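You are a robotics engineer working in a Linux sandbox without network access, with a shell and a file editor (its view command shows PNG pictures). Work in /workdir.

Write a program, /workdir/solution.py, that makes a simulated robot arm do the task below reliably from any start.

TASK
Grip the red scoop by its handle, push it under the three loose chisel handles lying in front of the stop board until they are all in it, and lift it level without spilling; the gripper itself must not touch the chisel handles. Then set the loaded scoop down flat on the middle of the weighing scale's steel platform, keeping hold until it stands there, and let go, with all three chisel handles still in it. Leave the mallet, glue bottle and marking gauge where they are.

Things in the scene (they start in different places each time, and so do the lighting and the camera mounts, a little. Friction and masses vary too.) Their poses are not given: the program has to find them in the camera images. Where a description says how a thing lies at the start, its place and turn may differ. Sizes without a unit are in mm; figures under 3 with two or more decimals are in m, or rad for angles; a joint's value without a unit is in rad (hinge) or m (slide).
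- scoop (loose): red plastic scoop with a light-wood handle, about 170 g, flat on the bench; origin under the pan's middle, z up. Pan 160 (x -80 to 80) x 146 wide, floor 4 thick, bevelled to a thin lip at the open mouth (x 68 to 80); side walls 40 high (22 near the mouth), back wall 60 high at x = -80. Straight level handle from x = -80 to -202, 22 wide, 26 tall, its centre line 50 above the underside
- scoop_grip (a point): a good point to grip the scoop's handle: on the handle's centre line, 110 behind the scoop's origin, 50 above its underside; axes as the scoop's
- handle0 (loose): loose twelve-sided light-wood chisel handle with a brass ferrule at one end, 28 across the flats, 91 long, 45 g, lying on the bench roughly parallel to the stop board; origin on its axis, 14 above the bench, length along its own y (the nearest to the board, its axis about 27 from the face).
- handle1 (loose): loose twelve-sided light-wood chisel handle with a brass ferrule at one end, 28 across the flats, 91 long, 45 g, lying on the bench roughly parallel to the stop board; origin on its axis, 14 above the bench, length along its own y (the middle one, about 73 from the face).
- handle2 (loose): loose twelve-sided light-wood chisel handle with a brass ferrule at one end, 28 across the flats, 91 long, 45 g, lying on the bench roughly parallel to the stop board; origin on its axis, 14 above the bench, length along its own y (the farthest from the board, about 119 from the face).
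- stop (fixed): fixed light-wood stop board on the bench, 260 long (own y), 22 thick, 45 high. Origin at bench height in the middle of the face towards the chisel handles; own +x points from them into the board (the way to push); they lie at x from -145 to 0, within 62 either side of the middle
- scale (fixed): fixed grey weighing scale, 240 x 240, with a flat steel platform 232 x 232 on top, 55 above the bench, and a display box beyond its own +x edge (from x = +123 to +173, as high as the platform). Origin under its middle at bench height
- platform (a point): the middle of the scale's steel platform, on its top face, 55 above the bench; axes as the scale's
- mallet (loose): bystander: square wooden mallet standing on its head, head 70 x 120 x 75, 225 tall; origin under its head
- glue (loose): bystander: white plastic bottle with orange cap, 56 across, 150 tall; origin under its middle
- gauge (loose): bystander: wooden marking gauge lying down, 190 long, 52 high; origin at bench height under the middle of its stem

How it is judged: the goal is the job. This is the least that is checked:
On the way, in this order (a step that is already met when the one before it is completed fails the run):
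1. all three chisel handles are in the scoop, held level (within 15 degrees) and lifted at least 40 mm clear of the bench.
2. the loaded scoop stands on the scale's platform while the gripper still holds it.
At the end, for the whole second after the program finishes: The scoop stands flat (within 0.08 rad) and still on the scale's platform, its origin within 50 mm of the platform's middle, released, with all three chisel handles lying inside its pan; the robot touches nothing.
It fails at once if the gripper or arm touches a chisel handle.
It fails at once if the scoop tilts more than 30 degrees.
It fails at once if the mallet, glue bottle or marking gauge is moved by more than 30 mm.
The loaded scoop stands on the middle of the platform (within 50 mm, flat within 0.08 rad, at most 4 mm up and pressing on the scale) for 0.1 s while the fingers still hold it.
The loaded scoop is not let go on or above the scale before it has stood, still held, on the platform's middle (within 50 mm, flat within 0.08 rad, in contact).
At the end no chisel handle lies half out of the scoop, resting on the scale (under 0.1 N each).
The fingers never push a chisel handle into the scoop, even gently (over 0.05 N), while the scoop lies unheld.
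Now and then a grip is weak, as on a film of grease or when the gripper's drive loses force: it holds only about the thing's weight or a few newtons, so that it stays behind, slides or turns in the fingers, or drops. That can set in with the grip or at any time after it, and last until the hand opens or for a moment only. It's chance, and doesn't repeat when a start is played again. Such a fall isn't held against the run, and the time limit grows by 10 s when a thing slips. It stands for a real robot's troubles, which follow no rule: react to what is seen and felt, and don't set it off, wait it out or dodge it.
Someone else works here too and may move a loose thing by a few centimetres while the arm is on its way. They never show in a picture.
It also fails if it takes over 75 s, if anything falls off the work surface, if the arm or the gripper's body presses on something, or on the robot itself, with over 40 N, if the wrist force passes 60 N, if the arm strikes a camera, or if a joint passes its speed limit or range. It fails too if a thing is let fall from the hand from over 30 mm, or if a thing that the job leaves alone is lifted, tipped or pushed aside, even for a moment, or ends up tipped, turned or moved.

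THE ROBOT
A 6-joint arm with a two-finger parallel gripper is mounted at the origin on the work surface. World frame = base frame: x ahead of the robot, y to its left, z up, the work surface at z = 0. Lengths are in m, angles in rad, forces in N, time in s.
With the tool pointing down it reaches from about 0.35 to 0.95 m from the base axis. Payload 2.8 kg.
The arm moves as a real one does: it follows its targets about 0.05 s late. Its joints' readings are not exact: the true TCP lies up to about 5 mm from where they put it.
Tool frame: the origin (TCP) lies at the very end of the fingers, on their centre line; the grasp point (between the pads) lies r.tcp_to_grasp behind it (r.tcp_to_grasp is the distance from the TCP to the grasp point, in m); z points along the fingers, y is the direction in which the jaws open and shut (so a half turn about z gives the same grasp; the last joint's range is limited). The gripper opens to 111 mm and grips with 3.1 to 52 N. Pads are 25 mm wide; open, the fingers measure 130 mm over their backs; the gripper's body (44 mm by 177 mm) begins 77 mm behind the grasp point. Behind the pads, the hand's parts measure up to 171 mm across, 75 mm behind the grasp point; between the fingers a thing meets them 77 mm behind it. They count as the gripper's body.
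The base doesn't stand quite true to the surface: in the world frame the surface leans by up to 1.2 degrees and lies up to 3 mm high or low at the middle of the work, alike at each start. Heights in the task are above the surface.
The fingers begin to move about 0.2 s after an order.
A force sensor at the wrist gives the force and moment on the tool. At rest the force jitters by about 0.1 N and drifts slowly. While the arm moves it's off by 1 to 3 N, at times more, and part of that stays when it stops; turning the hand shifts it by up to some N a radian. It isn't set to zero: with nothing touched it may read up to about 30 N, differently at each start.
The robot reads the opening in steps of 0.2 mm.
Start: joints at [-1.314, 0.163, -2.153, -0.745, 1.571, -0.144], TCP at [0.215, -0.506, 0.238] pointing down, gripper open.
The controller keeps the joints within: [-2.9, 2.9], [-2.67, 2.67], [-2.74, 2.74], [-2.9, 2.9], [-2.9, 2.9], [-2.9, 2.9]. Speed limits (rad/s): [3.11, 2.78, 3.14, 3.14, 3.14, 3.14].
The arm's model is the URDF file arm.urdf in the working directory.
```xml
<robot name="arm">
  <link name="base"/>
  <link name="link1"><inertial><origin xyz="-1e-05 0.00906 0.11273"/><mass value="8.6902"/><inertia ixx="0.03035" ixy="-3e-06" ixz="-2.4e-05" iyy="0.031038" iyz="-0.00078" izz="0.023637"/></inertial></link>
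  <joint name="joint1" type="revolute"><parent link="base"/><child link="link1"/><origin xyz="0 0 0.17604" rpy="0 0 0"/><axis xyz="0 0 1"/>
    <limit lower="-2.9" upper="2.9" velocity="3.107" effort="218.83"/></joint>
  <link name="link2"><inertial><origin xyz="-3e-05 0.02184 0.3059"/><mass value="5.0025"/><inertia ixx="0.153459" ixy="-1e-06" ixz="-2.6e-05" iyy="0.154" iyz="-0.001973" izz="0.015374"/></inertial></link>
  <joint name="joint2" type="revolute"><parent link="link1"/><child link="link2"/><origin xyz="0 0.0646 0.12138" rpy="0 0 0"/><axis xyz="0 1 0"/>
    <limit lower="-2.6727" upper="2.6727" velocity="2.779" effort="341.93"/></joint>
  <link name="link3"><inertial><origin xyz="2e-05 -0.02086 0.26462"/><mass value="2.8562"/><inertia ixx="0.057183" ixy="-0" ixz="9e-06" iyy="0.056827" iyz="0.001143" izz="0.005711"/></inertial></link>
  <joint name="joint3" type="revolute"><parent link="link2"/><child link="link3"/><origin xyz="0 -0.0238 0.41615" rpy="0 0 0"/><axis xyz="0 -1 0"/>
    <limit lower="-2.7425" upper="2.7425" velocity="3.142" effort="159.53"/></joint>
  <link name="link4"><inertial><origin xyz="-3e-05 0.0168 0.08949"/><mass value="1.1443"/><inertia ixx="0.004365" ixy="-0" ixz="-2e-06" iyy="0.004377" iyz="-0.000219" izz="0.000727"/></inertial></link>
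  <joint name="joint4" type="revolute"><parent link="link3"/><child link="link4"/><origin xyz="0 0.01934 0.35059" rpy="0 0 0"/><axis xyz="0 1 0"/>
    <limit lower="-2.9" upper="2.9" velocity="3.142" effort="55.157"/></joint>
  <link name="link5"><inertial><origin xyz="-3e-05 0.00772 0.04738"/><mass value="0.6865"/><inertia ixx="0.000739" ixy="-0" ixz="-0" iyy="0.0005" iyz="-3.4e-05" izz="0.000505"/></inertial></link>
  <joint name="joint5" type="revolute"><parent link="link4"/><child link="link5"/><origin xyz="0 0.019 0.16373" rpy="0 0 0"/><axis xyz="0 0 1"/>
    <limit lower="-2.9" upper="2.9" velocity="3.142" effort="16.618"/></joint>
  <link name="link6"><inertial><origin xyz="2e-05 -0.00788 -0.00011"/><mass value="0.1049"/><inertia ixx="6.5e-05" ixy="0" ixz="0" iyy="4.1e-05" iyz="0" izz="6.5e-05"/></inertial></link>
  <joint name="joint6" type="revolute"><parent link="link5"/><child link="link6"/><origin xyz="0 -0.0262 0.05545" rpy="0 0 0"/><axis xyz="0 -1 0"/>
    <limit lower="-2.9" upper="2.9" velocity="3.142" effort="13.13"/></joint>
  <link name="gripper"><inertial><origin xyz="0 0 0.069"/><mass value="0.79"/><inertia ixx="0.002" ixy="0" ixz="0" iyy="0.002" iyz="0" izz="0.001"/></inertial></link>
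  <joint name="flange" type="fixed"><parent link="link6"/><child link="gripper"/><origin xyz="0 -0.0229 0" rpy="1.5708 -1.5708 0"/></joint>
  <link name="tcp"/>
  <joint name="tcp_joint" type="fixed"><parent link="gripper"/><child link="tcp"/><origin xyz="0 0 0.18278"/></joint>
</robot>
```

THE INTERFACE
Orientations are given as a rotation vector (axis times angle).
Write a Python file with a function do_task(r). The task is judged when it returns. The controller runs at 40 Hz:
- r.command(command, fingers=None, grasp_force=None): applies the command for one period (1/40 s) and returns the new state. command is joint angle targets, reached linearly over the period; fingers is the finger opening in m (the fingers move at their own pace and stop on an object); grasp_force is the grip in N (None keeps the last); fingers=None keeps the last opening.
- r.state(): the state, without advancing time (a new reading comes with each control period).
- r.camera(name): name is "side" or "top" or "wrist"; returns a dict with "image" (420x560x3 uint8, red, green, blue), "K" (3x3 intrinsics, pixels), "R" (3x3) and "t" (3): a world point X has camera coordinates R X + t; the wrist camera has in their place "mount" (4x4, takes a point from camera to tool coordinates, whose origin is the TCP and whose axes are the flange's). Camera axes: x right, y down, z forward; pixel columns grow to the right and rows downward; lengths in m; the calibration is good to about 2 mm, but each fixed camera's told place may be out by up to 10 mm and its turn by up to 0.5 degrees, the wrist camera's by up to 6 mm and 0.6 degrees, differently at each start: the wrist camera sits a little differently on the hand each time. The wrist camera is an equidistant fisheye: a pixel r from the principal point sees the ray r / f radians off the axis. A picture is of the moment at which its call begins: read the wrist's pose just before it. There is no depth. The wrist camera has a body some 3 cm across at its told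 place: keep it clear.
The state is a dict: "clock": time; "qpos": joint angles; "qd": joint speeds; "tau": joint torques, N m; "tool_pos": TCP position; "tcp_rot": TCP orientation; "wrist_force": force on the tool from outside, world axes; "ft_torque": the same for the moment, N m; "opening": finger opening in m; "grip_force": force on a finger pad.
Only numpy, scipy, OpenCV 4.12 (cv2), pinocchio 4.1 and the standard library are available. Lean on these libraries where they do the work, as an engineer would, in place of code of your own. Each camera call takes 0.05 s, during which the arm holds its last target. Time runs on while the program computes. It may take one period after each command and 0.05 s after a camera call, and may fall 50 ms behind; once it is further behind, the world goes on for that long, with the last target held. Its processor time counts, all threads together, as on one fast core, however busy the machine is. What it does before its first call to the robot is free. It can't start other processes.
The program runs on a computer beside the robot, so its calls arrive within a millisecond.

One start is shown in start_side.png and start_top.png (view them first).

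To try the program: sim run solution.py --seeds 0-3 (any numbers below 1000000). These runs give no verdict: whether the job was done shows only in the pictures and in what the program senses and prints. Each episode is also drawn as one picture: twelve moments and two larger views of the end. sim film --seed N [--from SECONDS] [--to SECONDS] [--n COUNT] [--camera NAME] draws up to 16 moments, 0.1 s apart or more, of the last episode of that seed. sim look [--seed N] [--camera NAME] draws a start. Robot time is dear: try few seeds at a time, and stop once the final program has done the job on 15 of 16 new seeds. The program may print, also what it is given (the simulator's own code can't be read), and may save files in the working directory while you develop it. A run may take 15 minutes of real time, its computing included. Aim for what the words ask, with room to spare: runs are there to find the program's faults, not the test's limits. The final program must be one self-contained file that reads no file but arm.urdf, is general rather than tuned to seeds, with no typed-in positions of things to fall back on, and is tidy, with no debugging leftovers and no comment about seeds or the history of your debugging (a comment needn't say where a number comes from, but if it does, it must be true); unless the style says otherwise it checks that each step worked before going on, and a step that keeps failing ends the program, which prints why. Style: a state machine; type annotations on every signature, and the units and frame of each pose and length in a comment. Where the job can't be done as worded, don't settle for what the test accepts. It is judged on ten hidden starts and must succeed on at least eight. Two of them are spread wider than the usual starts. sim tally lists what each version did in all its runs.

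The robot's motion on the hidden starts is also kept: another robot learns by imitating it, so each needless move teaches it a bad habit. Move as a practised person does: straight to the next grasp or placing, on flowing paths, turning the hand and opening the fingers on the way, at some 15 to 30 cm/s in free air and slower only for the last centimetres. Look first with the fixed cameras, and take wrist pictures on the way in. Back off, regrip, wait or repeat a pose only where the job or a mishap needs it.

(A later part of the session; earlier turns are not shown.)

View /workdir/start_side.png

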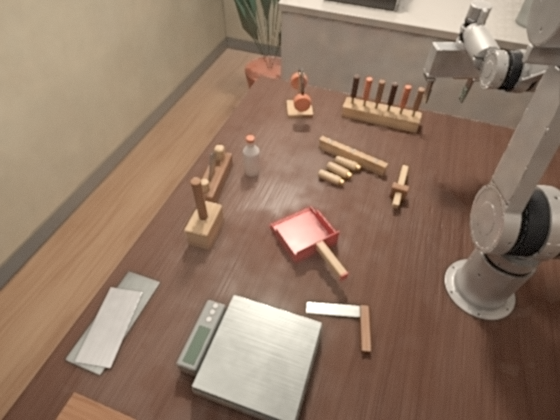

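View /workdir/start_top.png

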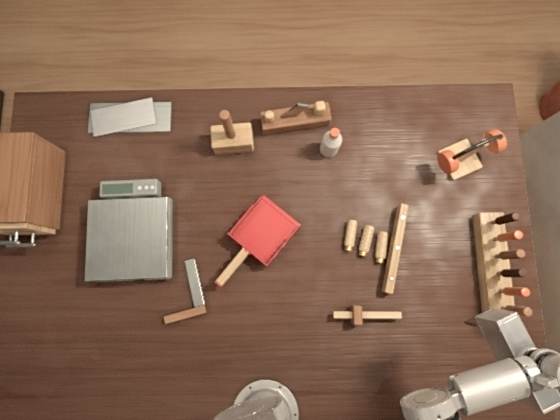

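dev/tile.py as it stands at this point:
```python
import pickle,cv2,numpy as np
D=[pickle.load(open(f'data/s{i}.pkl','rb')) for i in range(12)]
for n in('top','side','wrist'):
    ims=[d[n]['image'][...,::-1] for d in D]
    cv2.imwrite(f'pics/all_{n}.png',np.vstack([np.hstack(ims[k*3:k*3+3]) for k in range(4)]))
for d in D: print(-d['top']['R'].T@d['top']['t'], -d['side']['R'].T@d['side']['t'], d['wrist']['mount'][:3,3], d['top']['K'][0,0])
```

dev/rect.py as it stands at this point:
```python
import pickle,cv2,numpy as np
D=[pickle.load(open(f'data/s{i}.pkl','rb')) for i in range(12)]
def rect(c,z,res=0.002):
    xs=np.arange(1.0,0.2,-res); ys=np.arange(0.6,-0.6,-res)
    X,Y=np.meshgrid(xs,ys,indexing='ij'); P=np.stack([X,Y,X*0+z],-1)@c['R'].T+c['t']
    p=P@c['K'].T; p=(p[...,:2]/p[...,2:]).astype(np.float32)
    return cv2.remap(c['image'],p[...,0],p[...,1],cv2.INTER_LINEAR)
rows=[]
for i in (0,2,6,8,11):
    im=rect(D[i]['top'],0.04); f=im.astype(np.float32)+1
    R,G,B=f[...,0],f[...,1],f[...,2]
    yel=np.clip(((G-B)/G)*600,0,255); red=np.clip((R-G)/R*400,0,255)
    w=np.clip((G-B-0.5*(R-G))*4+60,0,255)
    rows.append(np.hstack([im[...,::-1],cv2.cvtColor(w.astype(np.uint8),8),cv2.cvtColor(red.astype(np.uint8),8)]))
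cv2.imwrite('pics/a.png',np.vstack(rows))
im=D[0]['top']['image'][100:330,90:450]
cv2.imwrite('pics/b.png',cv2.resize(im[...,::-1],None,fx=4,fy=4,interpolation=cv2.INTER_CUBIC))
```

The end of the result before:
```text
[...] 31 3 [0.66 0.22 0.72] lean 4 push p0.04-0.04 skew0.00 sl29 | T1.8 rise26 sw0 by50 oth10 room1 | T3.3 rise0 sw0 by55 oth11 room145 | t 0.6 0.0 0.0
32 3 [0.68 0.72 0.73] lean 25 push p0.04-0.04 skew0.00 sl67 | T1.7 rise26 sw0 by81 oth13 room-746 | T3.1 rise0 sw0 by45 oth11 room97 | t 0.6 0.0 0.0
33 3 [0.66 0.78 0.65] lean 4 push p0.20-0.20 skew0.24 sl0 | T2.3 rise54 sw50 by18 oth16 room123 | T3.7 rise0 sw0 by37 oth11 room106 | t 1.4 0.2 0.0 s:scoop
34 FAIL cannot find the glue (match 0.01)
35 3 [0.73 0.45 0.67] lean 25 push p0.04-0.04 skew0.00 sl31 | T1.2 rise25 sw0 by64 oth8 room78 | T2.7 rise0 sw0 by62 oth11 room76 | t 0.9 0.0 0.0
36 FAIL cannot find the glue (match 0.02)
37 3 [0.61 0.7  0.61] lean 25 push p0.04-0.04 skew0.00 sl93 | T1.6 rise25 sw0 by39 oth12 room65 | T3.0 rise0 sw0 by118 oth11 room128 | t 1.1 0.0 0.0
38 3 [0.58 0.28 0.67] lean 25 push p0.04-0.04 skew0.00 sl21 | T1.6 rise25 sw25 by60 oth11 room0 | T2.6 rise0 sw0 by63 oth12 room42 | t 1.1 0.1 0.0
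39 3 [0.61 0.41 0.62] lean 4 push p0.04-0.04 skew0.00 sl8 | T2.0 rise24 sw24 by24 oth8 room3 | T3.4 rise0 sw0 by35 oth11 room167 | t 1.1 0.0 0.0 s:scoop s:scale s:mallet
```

```bash
cd /workdir; cat > /tmp/c.py <<'E'
import pickle,cv2,numpy as np
T=[]
for i in (8,15,19,25,34,36,24,28,33,7,26,39):
    d=pickle.load(open(f'data/s{i}.pkl','rb')); im=np.hstack([d['top']['image'][60:360,80:460],d['side']['image'][100:400,130:430]])[...,::-1].copy()
    cv2.putText(im,str(i),(5,20),0,.7,(0,255,0),2); T.append(im)
cv2.imwrite('pics/b.png',np.vstack([np.hstack(T[k:k+3]) for k in range(0,12,3)]))
E
python /tmp/c.py
```

View /workdir/pics/a.png

View /workdir/pics/b.png

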